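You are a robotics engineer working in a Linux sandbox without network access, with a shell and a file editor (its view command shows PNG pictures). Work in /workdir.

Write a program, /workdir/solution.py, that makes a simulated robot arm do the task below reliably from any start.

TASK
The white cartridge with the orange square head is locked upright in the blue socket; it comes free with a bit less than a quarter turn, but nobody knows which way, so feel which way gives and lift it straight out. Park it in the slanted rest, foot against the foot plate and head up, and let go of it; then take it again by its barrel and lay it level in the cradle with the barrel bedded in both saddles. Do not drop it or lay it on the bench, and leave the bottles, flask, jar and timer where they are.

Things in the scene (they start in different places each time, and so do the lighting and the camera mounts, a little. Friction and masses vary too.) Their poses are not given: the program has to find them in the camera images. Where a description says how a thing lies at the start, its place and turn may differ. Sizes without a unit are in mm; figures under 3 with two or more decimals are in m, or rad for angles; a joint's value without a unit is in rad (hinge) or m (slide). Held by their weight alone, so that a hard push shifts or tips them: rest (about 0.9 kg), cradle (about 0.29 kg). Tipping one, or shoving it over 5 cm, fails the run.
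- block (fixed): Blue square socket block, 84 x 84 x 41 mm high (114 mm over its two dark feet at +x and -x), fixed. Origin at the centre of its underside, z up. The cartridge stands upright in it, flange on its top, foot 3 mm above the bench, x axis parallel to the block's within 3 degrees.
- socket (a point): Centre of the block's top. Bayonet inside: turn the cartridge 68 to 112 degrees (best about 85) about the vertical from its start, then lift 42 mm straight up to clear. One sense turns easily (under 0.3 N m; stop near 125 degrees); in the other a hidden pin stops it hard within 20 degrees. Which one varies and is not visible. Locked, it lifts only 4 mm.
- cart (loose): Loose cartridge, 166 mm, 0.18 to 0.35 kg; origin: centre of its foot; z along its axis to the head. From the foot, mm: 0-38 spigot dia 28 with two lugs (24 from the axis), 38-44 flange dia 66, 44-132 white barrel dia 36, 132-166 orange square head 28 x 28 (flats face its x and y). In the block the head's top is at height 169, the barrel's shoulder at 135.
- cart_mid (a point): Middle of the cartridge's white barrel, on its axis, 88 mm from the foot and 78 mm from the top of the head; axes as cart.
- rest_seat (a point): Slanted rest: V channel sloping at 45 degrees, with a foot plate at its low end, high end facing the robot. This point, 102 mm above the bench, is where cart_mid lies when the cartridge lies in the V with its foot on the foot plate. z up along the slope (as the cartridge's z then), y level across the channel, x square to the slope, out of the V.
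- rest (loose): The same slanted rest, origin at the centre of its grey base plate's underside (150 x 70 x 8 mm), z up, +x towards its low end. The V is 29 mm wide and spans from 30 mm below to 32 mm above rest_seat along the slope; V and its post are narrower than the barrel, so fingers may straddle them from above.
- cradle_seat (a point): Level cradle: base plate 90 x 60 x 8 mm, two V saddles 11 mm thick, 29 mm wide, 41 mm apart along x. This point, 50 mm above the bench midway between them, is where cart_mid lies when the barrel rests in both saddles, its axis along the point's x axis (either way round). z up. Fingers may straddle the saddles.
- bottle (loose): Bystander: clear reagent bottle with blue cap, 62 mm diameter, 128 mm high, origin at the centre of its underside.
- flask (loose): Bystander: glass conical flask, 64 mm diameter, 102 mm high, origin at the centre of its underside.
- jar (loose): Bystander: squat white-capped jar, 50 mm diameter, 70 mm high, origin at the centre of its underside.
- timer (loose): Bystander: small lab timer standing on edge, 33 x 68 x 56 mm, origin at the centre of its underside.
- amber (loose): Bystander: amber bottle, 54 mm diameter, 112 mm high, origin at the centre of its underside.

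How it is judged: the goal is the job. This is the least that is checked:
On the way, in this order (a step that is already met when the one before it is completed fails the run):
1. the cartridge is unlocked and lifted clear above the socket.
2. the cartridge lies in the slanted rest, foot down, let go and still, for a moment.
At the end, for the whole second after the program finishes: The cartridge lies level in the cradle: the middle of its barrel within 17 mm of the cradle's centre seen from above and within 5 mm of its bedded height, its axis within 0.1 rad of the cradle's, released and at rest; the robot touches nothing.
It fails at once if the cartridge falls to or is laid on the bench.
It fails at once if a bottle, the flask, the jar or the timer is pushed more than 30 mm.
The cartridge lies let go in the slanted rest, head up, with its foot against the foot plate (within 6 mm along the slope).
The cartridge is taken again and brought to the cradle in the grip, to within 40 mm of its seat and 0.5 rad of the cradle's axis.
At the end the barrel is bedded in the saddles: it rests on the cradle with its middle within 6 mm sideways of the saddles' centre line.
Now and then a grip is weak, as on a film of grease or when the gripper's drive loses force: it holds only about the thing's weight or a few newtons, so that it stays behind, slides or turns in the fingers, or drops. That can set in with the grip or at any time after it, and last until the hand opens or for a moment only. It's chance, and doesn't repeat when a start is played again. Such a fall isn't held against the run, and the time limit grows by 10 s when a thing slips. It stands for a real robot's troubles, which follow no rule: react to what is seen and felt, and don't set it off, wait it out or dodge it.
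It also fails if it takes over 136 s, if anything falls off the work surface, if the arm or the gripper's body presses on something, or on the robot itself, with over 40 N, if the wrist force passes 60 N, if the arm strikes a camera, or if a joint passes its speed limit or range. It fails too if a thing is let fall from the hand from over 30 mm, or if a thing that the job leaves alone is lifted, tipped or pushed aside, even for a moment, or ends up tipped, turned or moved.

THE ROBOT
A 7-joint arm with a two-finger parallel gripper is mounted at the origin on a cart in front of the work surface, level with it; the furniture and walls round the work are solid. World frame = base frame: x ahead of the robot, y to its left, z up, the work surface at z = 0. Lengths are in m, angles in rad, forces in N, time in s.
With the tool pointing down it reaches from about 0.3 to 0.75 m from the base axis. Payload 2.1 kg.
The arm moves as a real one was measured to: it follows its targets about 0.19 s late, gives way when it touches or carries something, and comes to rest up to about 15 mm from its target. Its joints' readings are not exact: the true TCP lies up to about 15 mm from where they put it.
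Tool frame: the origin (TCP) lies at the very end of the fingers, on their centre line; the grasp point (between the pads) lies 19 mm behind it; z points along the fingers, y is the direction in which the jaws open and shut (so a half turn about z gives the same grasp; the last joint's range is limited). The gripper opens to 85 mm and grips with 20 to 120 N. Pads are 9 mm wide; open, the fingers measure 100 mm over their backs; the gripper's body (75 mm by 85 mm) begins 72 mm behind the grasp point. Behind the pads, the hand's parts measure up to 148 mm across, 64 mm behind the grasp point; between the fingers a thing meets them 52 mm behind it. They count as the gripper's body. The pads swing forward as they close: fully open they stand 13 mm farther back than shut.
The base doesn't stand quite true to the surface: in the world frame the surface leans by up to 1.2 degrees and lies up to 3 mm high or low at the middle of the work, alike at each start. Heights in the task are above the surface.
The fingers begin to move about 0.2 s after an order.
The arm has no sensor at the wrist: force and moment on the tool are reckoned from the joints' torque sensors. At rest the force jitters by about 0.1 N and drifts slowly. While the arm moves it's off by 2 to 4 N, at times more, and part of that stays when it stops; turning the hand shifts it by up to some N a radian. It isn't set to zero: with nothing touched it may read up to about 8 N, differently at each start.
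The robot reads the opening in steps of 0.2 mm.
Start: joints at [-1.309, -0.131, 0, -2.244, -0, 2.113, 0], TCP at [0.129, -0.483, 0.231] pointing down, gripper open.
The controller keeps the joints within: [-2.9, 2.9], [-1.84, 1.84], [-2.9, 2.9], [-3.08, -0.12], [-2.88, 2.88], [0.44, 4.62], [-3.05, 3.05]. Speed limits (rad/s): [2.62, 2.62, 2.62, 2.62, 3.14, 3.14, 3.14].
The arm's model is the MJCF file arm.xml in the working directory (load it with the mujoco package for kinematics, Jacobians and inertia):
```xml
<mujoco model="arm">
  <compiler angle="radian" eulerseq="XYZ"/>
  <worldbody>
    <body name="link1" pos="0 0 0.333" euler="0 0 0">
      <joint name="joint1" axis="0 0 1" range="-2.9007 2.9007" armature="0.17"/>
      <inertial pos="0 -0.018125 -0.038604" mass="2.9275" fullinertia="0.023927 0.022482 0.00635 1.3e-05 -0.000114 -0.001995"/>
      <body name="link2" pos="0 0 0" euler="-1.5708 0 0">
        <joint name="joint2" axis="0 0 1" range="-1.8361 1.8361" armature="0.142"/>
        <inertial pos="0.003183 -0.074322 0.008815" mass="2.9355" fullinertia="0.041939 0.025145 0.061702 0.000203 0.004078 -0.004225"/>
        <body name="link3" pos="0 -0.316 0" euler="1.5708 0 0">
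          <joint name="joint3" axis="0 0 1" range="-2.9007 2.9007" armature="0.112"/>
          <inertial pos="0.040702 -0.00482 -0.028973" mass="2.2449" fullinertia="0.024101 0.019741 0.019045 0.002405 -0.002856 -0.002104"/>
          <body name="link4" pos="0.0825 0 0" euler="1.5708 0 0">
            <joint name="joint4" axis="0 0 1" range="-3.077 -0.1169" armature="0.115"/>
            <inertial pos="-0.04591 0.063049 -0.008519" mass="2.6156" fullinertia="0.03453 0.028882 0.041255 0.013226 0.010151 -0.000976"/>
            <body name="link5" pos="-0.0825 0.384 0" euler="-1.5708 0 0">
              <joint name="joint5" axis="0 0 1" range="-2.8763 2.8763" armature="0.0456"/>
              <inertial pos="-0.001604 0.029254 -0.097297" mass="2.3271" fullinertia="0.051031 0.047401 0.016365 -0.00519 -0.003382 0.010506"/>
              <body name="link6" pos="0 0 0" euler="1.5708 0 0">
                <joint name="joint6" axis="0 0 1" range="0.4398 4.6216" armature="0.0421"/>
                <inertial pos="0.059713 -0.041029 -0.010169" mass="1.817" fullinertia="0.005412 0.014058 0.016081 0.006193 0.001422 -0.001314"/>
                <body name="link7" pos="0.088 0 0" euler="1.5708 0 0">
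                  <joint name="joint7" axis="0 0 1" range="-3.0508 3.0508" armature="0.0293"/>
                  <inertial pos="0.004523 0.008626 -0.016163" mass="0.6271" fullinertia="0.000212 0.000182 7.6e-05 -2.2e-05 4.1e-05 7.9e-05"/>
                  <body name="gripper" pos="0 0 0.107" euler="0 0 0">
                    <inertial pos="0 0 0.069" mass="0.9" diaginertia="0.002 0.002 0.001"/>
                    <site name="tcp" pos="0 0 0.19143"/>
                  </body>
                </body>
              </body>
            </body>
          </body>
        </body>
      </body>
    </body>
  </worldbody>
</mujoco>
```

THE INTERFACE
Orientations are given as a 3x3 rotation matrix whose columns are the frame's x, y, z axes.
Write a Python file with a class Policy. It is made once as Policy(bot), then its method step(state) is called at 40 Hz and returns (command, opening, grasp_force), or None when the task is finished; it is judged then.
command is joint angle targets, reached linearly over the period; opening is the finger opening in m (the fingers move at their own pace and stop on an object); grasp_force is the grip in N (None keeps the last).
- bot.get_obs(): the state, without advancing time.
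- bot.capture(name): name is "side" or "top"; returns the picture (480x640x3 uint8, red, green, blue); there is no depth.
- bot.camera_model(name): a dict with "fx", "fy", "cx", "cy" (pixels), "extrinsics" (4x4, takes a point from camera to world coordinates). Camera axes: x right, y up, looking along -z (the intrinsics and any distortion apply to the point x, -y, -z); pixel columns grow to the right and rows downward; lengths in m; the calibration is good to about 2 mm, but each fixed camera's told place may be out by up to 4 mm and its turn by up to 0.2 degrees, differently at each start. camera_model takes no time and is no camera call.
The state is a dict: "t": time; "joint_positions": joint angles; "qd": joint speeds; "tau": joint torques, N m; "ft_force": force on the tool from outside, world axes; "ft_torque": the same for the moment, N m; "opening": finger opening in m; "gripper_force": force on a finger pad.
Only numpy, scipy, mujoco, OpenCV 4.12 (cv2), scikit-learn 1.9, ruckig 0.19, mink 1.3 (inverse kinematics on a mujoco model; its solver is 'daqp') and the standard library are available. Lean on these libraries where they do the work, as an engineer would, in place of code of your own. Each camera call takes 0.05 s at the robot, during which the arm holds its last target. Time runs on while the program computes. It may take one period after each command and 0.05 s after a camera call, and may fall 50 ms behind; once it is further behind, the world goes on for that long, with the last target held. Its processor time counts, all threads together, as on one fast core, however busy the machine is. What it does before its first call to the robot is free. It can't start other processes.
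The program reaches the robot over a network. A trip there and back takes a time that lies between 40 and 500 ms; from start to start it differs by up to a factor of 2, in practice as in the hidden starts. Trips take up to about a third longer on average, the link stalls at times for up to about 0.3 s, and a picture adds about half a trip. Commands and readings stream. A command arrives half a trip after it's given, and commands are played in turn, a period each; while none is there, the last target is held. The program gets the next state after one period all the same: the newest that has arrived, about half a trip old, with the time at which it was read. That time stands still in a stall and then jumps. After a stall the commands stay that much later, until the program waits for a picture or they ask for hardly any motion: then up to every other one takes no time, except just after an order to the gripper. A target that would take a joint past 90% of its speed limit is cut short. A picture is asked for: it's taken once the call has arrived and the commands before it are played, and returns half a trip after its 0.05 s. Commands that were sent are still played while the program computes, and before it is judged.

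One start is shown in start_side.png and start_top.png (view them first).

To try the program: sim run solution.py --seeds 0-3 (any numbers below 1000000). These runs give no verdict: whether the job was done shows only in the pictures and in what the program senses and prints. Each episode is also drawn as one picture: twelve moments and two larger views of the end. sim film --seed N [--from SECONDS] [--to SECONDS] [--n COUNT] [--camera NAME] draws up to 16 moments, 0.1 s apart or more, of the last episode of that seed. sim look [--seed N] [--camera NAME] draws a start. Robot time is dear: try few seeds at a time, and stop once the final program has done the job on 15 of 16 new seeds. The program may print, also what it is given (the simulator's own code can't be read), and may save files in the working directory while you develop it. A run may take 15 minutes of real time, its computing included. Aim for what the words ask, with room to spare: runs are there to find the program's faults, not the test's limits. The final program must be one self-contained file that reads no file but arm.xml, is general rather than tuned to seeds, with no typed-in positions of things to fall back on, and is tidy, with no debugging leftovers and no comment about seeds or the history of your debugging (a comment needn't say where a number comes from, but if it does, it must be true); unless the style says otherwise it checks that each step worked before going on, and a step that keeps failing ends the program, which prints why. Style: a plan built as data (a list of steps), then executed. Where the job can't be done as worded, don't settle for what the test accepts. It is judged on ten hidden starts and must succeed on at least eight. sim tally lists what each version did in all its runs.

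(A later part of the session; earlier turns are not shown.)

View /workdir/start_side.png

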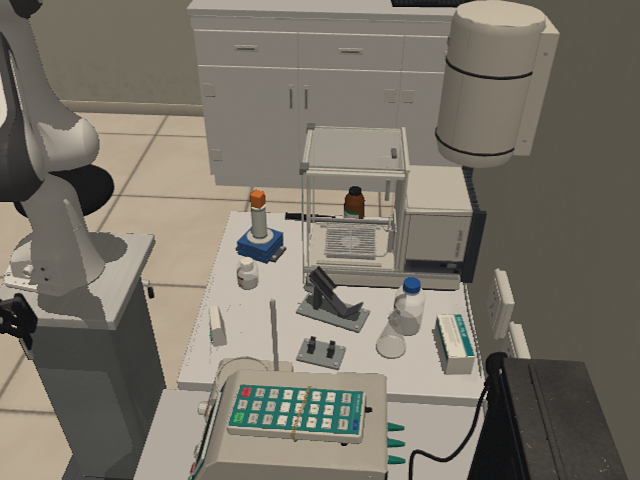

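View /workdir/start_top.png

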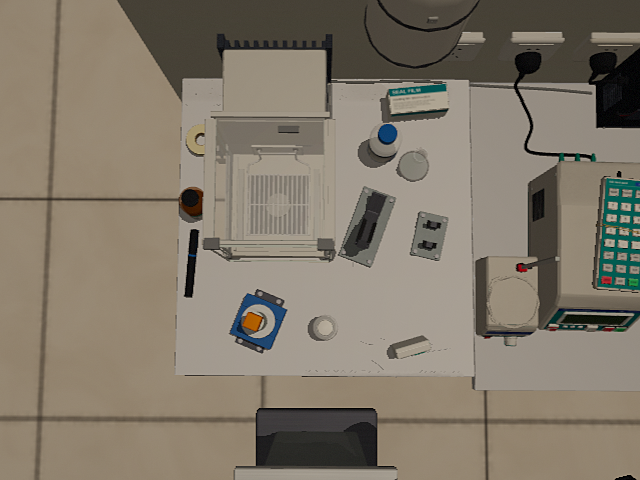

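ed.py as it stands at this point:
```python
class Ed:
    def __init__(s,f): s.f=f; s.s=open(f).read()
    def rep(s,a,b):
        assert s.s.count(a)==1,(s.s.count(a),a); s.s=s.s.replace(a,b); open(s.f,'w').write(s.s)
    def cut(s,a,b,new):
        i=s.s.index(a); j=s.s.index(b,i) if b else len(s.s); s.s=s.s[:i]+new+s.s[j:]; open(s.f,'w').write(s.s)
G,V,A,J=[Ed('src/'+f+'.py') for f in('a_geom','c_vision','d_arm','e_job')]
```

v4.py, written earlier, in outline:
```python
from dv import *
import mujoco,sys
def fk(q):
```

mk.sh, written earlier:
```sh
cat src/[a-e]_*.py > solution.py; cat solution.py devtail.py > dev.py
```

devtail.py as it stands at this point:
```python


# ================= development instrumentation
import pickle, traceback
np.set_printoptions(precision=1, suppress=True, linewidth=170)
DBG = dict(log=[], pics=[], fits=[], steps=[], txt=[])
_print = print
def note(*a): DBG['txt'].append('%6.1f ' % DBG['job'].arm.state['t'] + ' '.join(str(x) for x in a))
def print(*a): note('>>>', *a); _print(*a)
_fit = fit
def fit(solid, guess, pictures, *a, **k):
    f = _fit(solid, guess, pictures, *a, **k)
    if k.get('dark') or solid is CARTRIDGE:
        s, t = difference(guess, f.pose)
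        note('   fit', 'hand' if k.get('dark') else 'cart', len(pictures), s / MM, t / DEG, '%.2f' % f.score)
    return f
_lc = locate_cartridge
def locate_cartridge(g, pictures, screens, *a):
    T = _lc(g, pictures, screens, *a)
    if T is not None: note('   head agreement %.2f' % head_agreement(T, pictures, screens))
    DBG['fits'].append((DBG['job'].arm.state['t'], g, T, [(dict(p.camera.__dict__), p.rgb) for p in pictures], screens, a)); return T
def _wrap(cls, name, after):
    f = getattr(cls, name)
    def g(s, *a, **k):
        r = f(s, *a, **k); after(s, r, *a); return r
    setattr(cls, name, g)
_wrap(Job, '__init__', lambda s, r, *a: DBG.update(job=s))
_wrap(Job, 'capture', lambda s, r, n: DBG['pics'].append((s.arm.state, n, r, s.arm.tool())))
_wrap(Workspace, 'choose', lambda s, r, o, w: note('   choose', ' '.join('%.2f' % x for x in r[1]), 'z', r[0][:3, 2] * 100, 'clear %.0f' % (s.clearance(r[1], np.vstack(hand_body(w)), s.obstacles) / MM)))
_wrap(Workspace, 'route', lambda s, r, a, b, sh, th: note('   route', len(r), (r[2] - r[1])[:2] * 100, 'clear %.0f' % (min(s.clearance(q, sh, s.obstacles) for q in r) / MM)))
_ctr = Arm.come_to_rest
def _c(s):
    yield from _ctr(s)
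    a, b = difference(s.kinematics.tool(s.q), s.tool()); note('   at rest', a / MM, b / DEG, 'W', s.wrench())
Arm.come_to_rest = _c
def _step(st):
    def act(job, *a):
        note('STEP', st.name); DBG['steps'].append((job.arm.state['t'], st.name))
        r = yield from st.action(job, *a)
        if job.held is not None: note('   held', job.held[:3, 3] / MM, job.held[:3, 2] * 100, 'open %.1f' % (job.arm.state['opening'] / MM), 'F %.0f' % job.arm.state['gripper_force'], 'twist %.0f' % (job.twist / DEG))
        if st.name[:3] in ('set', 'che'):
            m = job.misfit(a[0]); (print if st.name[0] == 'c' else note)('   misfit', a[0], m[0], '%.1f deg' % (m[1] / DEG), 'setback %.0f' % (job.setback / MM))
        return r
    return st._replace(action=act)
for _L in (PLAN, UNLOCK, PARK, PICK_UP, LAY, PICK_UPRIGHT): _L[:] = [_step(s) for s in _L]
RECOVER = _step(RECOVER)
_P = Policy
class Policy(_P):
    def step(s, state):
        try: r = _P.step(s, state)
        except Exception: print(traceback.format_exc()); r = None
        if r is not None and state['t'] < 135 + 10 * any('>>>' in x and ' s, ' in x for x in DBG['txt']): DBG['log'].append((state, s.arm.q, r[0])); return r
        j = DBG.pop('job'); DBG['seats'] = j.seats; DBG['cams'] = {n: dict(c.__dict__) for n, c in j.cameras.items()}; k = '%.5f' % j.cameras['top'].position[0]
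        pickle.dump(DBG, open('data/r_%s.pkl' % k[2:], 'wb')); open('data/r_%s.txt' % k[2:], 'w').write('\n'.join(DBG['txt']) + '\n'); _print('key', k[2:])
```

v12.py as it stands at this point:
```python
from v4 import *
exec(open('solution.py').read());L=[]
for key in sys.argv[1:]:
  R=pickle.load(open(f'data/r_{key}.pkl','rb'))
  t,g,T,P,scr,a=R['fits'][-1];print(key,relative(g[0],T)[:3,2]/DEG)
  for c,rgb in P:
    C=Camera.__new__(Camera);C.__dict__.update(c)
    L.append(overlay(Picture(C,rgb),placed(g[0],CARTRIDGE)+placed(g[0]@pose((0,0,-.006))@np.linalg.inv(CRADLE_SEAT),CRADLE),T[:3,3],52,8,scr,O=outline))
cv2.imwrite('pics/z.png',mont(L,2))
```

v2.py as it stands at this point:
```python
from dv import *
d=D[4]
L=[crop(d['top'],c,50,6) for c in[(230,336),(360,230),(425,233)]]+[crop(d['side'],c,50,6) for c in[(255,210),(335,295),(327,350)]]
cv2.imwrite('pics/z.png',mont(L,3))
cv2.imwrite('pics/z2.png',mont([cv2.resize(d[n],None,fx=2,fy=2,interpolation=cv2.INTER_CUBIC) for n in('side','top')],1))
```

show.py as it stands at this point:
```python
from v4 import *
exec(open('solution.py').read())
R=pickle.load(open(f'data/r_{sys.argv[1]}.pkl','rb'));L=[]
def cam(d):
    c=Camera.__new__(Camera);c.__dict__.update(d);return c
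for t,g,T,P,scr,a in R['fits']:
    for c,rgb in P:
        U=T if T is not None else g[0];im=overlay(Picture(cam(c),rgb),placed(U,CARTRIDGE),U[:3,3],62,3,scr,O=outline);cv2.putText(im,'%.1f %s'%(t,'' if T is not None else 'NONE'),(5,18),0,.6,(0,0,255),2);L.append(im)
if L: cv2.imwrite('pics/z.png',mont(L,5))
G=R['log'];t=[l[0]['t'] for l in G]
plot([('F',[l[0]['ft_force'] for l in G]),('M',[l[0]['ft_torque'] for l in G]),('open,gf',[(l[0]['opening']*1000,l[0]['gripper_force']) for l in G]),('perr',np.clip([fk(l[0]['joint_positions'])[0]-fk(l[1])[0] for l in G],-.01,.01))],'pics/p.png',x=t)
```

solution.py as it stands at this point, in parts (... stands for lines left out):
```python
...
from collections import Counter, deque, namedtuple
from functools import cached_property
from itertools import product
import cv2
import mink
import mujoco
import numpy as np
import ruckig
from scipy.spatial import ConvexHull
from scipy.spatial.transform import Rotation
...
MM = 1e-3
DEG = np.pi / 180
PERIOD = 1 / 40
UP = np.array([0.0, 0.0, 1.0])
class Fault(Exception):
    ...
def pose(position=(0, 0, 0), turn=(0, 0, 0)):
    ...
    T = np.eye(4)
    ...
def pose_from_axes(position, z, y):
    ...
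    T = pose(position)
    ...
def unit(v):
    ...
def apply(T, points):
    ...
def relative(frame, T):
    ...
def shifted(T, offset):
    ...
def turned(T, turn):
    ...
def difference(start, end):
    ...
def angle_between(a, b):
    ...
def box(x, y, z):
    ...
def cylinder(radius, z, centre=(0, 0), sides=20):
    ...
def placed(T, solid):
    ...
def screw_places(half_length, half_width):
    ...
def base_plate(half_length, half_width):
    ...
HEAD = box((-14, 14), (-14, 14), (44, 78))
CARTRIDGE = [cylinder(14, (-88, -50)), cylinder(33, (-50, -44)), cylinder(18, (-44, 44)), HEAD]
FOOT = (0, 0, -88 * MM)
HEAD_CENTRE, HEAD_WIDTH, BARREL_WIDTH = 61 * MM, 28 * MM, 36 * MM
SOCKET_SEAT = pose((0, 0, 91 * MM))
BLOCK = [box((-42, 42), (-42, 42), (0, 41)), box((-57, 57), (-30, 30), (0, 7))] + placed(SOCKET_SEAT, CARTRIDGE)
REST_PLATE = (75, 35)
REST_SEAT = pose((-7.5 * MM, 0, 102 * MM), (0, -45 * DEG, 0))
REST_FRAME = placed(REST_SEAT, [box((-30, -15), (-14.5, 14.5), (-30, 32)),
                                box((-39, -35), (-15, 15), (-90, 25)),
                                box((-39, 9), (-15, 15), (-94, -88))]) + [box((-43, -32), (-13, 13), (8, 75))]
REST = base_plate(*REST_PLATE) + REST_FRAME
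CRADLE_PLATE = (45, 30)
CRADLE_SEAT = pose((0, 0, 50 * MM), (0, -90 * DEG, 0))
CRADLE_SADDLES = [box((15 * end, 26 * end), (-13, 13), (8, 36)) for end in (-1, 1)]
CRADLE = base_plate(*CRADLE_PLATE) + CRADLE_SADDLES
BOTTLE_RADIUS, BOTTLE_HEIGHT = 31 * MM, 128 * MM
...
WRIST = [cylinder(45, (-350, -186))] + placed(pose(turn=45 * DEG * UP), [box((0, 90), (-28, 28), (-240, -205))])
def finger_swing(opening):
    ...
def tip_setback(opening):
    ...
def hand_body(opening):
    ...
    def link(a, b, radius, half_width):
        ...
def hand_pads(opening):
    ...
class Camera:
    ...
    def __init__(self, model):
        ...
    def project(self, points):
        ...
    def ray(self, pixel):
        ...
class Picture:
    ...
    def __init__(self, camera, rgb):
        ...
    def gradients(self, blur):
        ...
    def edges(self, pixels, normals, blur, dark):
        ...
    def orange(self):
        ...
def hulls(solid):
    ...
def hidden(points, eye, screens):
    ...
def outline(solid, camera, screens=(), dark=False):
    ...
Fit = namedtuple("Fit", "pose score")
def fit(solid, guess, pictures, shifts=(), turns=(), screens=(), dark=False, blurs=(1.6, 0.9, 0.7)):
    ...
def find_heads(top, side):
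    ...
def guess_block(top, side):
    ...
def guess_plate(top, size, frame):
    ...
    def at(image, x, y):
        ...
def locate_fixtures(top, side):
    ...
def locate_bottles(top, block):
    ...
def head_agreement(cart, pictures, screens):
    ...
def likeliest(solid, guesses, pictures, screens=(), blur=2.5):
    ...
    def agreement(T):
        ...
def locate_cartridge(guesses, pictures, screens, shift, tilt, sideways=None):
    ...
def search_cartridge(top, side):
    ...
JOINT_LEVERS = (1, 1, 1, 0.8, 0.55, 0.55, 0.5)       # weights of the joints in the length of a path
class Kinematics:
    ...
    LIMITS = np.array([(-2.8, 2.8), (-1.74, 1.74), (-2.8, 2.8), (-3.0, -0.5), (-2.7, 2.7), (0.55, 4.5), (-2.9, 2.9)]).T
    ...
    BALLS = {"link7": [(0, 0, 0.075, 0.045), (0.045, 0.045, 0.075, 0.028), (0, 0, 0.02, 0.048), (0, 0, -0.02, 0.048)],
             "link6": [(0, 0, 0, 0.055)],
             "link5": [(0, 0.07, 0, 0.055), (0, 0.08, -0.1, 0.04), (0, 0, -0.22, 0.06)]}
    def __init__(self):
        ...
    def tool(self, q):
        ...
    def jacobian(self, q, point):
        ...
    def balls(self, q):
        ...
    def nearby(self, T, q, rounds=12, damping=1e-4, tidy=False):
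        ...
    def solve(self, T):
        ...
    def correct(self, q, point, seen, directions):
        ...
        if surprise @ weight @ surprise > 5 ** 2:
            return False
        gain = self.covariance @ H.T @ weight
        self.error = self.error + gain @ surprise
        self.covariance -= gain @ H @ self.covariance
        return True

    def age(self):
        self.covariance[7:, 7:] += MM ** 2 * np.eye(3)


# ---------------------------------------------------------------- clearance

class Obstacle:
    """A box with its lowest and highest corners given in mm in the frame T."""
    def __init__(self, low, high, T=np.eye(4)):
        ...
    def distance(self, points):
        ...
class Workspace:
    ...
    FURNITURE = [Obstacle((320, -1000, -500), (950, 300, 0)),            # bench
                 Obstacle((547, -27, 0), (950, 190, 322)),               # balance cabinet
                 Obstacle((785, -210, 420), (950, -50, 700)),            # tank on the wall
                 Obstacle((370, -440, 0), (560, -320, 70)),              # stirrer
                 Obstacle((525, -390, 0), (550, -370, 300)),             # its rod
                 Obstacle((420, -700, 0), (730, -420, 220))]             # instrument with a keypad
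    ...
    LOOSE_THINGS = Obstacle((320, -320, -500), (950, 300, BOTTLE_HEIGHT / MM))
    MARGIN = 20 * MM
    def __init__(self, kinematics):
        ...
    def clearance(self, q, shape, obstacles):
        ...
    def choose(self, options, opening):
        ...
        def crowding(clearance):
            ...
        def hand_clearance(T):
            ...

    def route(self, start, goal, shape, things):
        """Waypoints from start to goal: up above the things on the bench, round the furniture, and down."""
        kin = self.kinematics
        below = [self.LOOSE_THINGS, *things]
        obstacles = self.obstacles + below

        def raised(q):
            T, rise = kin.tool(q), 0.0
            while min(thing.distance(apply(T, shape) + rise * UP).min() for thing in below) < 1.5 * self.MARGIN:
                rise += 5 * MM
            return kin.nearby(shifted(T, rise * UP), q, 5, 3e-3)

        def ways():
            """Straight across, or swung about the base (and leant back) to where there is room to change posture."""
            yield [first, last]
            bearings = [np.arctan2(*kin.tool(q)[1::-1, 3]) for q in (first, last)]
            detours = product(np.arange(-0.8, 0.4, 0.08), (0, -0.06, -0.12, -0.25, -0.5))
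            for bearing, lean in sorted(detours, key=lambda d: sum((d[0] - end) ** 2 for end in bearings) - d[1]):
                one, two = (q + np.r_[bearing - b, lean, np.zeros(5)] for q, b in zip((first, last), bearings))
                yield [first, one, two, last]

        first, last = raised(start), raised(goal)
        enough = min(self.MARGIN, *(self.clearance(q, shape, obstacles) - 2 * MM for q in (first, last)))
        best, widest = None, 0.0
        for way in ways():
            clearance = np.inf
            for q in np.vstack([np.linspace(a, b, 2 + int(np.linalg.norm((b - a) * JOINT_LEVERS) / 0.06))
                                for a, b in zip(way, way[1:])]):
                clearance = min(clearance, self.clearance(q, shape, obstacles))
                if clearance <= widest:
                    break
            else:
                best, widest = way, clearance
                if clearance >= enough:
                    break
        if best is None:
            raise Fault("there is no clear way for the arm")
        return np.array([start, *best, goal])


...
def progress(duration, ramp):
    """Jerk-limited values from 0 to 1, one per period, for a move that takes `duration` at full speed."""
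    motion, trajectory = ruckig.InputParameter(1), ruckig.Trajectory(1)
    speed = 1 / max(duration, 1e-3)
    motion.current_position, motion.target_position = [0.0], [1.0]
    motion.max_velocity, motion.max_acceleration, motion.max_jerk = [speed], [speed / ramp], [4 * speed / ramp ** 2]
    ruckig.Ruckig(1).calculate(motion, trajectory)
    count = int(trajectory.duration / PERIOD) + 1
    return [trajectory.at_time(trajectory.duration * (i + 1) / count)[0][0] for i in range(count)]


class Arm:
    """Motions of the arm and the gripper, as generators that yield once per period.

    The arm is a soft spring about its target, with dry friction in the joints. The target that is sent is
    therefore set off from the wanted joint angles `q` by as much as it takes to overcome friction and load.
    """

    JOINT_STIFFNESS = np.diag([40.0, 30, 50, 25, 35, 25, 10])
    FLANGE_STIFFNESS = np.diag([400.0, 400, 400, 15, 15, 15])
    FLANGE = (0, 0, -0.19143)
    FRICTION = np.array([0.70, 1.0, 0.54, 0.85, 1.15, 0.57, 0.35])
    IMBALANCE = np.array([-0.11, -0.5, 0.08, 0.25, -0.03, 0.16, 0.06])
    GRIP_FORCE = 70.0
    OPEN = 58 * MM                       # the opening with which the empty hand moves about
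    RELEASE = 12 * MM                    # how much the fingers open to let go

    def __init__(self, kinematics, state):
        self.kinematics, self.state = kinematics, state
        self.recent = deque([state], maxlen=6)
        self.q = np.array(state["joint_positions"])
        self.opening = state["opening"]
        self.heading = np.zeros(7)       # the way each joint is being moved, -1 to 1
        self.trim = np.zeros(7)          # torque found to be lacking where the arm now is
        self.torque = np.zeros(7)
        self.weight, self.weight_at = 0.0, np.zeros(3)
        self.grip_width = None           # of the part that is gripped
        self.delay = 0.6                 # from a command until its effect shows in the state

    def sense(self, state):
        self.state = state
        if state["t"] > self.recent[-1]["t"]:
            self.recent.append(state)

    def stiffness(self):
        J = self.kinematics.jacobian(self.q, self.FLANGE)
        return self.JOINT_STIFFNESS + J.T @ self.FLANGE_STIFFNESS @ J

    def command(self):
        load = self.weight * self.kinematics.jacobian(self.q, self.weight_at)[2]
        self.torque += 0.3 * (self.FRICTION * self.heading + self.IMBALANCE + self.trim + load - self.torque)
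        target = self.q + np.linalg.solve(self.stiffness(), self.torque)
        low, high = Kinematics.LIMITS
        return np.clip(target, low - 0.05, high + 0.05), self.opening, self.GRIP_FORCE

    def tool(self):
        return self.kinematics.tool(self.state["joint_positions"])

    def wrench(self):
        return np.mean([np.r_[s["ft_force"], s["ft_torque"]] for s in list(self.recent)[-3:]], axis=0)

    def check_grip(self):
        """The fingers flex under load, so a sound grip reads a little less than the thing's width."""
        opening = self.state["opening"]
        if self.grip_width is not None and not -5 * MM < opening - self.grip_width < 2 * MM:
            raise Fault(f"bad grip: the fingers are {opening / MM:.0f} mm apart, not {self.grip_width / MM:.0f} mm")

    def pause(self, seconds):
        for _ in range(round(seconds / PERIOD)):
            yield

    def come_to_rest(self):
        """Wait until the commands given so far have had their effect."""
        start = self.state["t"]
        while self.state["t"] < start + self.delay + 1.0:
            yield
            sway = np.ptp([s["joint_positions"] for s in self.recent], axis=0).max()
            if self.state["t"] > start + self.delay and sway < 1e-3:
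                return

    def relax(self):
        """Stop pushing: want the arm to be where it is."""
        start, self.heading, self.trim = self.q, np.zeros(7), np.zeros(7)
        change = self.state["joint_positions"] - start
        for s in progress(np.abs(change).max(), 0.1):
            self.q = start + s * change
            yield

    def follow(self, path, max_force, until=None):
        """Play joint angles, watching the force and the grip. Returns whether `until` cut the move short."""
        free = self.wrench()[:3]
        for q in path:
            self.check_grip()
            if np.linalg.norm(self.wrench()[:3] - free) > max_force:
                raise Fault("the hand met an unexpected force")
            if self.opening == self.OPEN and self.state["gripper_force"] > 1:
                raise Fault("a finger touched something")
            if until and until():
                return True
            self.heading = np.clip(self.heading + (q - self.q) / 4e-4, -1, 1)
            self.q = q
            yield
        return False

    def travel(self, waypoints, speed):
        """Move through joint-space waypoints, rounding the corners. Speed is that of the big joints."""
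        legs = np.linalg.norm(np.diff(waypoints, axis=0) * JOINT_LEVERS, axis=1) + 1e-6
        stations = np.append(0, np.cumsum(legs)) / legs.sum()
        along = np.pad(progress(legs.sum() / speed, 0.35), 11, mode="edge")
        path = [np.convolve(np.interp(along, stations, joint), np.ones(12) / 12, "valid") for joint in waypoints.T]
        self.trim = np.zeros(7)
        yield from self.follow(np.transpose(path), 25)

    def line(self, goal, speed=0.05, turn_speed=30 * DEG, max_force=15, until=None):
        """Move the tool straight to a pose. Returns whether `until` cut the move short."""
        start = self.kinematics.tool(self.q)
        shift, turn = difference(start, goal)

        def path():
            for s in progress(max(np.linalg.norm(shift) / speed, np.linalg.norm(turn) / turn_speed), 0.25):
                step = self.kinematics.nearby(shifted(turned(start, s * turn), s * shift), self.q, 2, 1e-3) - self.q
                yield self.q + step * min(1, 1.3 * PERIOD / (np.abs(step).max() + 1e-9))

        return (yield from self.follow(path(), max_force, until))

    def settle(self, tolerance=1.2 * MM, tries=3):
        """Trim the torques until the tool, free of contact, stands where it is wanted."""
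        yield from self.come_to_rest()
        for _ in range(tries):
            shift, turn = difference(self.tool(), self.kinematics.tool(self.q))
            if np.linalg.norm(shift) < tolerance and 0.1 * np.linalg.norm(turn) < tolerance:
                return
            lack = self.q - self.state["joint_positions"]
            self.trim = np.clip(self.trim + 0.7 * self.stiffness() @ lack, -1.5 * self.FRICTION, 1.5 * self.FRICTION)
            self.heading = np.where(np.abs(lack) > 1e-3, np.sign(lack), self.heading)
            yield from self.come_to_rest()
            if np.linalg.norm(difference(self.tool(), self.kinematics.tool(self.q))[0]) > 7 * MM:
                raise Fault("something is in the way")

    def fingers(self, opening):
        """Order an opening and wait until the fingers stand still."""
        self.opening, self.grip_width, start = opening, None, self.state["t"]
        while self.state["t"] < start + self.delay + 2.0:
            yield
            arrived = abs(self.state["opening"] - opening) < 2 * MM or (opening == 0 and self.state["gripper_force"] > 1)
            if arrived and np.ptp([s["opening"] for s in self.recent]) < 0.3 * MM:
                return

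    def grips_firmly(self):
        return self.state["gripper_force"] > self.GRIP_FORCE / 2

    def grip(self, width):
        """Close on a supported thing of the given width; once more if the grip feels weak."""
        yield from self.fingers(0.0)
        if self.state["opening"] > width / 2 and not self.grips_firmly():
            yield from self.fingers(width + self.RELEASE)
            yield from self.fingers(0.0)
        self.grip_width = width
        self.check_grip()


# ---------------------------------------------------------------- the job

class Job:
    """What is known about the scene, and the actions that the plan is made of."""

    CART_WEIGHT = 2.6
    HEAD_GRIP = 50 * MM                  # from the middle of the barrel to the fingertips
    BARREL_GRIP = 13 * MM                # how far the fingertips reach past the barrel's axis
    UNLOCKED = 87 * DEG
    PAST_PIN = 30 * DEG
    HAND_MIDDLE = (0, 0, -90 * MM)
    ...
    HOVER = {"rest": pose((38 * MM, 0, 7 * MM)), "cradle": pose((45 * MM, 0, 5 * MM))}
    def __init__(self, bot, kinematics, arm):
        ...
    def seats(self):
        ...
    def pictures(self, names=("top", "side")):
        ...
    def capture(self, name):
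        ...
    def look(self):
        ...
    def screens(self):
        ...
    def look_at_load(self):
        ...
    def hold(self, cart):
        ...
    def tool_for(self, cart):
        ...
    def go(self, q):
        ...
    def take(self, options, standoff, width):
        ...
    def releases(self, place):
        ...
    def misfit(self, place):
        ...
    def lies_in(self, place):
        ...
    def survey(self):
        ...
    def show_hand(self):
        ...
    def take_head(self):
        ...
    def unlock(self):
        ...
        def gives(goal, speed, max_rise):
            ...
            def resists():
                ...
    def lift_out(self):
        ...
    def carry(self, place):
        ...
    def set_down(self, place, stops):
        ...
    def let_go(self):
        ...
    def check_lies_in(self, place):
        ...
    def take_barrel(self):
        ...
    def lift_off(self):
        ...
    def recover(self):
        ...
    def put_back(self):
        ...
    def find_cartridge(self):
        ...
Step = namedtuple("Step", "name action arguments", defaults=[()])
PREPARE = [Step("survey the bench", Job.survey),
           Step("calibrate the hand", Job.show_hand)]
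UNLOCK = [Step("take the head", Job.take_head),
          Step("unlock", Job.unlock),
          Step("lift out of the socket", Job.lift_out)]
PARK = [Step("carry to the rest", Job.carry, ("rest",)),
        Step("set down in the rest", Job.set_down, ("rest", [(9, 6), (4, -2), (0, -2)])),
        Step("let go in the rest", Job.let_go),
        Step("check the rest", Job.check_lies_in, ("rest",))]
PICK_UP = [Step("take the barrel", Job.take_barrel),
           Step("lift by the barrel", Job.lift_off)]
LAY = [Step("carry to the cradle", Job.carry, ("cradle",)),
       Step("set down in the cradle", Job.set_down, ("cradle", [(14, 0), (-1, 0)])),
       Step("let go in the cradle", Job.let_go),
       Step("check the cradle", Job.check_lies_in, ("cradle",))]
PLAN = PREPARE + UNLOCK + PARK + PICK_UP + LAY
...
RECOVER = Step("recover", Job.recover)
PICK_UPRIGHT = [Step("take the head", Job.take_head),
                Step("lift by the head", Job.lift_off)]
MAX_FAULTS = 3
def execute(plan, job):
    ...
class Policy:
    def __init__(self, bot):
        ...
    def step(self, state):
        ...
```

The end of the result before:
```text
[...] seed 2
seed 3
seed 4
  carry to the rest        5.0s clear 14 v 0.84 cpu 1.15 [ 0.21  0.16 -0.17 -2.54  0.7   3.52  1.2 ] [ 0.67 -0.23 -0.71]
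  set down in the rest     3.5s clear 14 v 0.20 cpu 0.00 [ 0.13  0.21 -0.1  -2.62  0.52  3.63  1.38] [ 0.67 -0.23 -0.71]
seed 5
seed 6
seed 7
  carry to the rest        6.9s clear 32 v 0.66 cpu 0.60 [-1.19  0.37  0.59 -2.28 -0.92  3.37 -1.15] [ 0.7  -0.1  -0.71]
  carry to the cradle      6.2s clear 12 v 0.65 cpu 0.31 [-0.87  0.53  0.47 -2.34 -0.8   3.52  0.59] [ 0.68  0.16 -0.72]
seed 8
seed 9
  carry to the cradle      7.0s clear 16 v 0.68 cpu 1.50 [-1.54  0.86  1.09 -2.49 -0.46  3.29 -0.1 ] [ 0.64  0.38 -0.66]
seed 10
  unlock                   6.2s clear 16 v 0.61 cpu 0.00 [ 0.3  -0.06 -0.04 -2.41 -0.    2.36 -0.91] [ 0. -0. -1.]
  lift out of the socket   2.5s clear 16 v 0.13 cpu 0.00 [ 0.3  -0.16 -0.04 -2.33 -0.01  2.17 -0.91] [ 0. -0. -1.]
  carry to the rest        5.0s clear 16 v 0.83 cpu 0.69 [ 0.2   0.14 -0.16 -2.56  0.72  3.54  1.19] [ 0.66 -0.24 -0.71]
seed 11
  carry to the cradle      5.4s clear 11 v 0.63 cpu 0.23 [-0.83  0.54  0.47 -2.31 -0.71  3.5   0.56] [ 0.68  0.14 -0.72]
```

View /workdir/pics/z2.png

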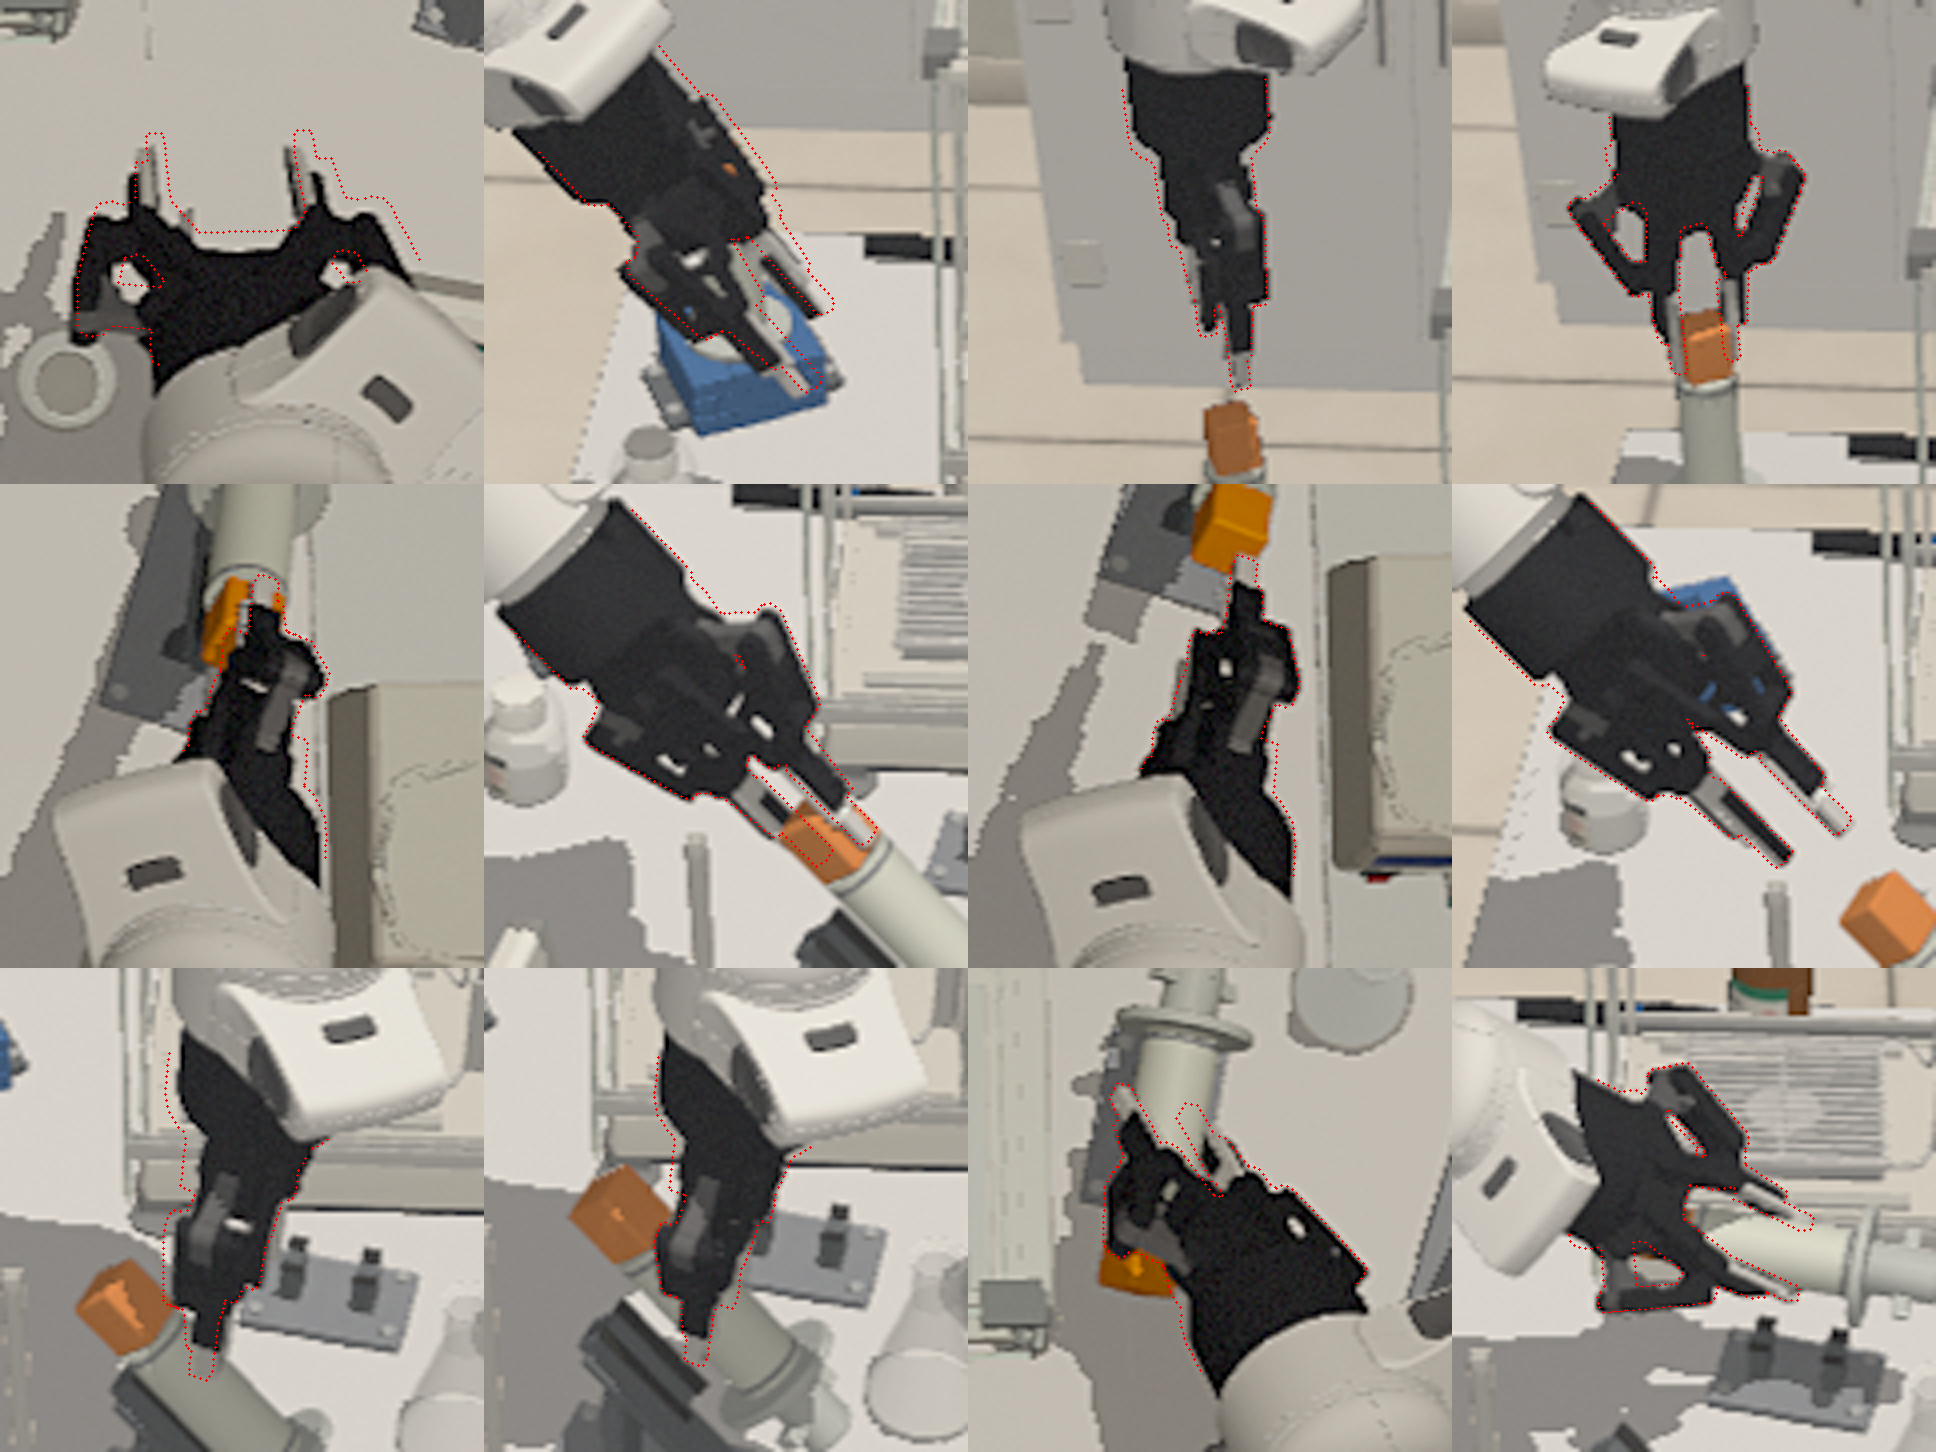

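```bash
cd /workdir; export OMP_NUM_THREADS=1; python - <<'E'
from ed import *
A.cut("        def raised(q)","        def ways",'''        def climb(q):
            """Waypoints straight up from q until the things below are cleared."""
            T, way = kin.tool(q), [q]
            while min(thing.distance(apply(T, shape)).min() for thing in below) < 1.3 * self.MARGIN:
                T = shifted(T, 12 * MM * UP)
                way.append(kin.nearby(T, way[-1], 3, 1e-3))
            return way

''')
A.rep("        first, last = raised(start), raised(goal)\n","        up, down = climb(start), climb(goal)[::-1]\n        first, last = up[-1], down[0]\n")
A.rep("np.array([start, *best, goal])","np.array(up + best[1:-1] + down)")
A.rep("+= MM ** 2 * np.eye(3)","+= (MM * np.diag([1.8, 1.0, 1.8])) ** 2")
A.rep("    def age(self):\n",'    def age(self):\n        """Allow for the arm sagging differently than at the last look."""\n')
J.rep("HEAD_GRIP = 50","HEAD_GRIP = 52")
d=Ed('devtail.py');d.rep("len(r), (r[2] - r[1])[:2] * 100,","'len %.2f' % np.linalg.norm(np.diff(r, axis=0) * JOINT_LEVERS, axis=1).sum(),");d.rep("(state, s.arm.q, r[0])","(state, s.arm.q, r[0], DBG['job'].held, s.arm.kinematics.error)");d.rep("DBG['seats'] = j.seats;","DBG['seats'] = j.seats; DBG['fix'] = j.fixtures;")
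E
sh mk.sh; cat > audit.py <<'E'
from v4 import *
exec(open('solution.py').read());np.set_printoptions(precision=1)
from scipy.ndimage import median_filter
def cam(d):
    c=Camera.__new__(Camera);c.__dict__.update(d);return c
L=[];rows=[];kin=Kinematics();W=Workspace(kin)
for key in sys.argv[1:]:
    R=pickle.load(open(f'data/r_{key}.pkl','rb'));G=R['log'];S=R['steps']
    name=lambda t:[n for a,n in S if a<=t][-1]
    c=cam(R['cams']['top']);tops=[Picture(c,p[2]) for p in R['pics'] if p[1]=='top'];sides=[p[2] for p in R['pics'] if p[1]=='side']
    b0,b1=[locate_bottles(p,R['fix']['socket']) for p in(tops[0],tops[-1])]
    cl=[];bc=[]
    for l in G[::3]:
        kin.error=l[4];w=l[0]['opening'];q=l[0]['joint_positions'];sh=np.vstack(hand_body(w)+(placed(l[3],CARTRIDGE) if l[3] is not None else []))
        cl.append((W.clearance(q,sh,W.FURNITURE[1:]),l[0]['t']));P=apply(kin.tool(q),sh)
        if b0: bc.append(np.hypot(np.maximum(np.linalg.norm(P[:,:2]-b0[0][:2],axis=1)-.031,0),np.maximum(P[:,2]-.128,0)).min())
    m=min(cl);mv=[]
    t,g,T,P,scr,a=R['fits'][-1]
    for n,s in(('rest',REST),('cradle',CRADLE)):
        f0=fit(s,R['fix'][n],[tops[0]],.002*np.eye(3)[:2],[DEG*UP]).pose;f1=fit(s,f0,[tops[-1]],.002*np.eye(3)[:2],[DEG*UP],scr+(hulls(placed(T,CARTRIDGE)) if T is not None else [])).pose
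        mv.append(np.linalg.norm(difference(f0,f1)[0])/MM)
    weak=[l[0]['t'] for l in G if l[3] is not None and l[0]['gripper_force']<50]
    print(key,'furniture %.0f @%.0f %s | bottle gap %.0f moved'%(m[0]/MM,m[1],name(m[1]),min(bc or[9])/MM),[round(np.linalg.norm(a-b)/MM,1).item() for a,b in zip(b0,b1)],'rest,cradle',np.array(mv),'weak',weak[:1],weak[-1:])
    rows.append((key,[l[0]['ft_force'] for l in G]))
    u=c.project(np.array([.62,-.12,0]));cs=cam(R['cams']['side'])
    df=np.uint8(np.clip(128+tops[-1].rgb.astype(int)-tops[0].rgb,0,255))
    ims=[cv2.resize(x,(330,330),interpolation=cv2.INTER_CUBIC) for x in(crop(tops[-1].rgb,u,130,1),crop(df,u,130,1),crop(sides[-1],cs.project(R['seats']['cradle'][:3,3]),60,1))];cv2.putText(ims[0],key,(5,18),0,.6,(255,0,0),2);L+=ims
    plot([(key,[l[0]['ft_force'] for l in G])],f'/tmp/f{key}.png',x=[l[0]['t'] for l in G],H=150)
cv2.imwrite('pics/z.png',mont(L,6));cv2.imwrite('pics/p.png',np.vstack([cv2.imread(f'/tmp/f{k}.png') for k in sys.argv[1:]]))
E
python t4.py 1 4 7 9 11| cut -c1-120; sim run dev.py --seeds 0,2,4,7 | tee o; python audit.py $(grep -oP 'key \K\d+' o)
```

View /workdir/pics/z.png

View /workdir/pics/p.png

```text
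seed 1
  carry to the cradle      5.8s clear 13 v 0.62 cpu 0.36 [-1.18  0.79  0.78 -2.28 -0.82  3.48  0.58] [ 0.72  0.3  -0.63]
seed 4
  carry to the rest        6.4s clear 15 v 0.94 cpu 0.85 [ 0.22  0.15 -0.17 -2.54  0.72  3.52  1.18] [ 0.67 -0.23 -0.71]
  set down in the rest     3.5s clear 15 v 0.20 cpu 0.00 [ 0.13  0.2  -0.1  -2.62  0.53  3.63  1.37] [ 0.67 -0.23 -0.71]
seed 7
  carry to the rest        7.9s clear 31 v 0.65 cpu 0.98 [-1.2   0.37  0.6  -2.28 -0.95  3.37 -1.13] [ 0.7  -0.1  -0.71]
  carry to the cradle      6.6s clear 15 v 0.65 cpu 0.35 [-0.87  0.53  0.47 -2.34 -0.8   3.52  0.59] [ 0.68  0.16 -0.72]
seed 9
  carry to the rest        8.0s clear 32 v 0.65 cpu 0.60 [-0.74  0.25  0.22 -2.4  -0.46  3.44 -1.34] [ 0.68 -0.2  -0.71]
  carry to the cradle      6.9s clear 16 v 0.68 cpu 1.08 [-1.54  0.86  1.09 -2.49 -0.46  3.29 -0.1 ] [ 0.64  0.38 -0.66]
seed 11
  carry to the cradle      5.6s clear 13 v 0.61 cpu 0.22 [-0.83  0.54  0.47 -2.31 -0.71  3.5   0.56] [ 0.68  0.14 -0.72]
seed 0: ran (74.43 s, 4.53 s of it while the program computed)
  peaks (forces smoothed over 0.04 s; joint_speed as a share of its limit): {'wrist_N': 4.27, 'joint_speed': 0.39}
  printed:
       misfit rest [ 1.3  0.6 -0.2] 0.3 deg setback 6
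       misfit cradle [ 0.8 -1.8  2. ] 1.8 deg setback 6
    done: the cartridge lies in the cradle
    key 48069
seed 2: ran (70.7 s, 4.13 s of it while the program computed)
  peaks (forces smoothed over 0.04 s; joint_speed as a share of its limit): {'wrist_N': 8.86, 'joint_speed': 0.39}
  printed:
       misfit rest [1.9 0.6 0.9] 0.2 deg setback 6
       misfit cradle [1.3 2.6 1.9] 2.0 deg setback 6
    done: the cartridge lies in the cradle
    key 46763
seed 4: ran (100.76 s, 6.02 s of it while the program computed)
  peaks (forces smoothed over 0.04 s; joint_speed as a share of its limit): {'wrist_N': 6.94, 'joint_speed': 0.37}
  printed:
    23.3 s, lift out of the socket: bad grip: the fingers are 0 mm apart, not 28 mm
       misfit rest [ 1.3  0.4 -0.1] 1.1 deg setback 6
       misfit cradle [-1.4  3.3  1.7] 0.1 deg setback 6
    done: the cartridge lies in the cradle
    key 48469
seed 7: ran (72.65 s, 4.62 s of it while the program computed)
  peaks (forces smoothed over 0.04 s; joint_speed as a share of its limit): {'wrist_N': 5.29, 'joint_speed': 0.36}
  printed:
       misfit rest [ 2.8  0.  -0.5] 0.5 deg setback 11
       misfit cradle [-1.8  3.8 -0.9] 1.8 deg setback 11
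    done: the cartridge lies in the cradle
    key 48472
seed 0 drawn, picture: /workdir/pics/film_29_0.png
seed 2 drawn, picture: /workdir/pics/film_29_2.png
seed 4 drawn, picture: /workdir/pics/film_29_4.png
seed 7 drawn, picture: /workdir/pics/film_29_7.png
4 run
48069 furniture 22 @24 unlock | bottle gap 34 moved [0.0] rest,cradle [2.5 0.8] weak [] []
46763 furniture 16 @51 take the barrel | bottle gap 36 moved [0.1] rest,cradle [0.3 4.9] weak [] []
48469 furniture 16 @54 carry to the rest | bottle gap 26 moved [0.1] rest,cradle [0.4 0.7] weak [14.1583] [24.075]
48472 furniture 19 @56 carry to the cradle | bottle gap 12 moved [0.1] rest,cradle [3.6 0.5] weak [] []
```

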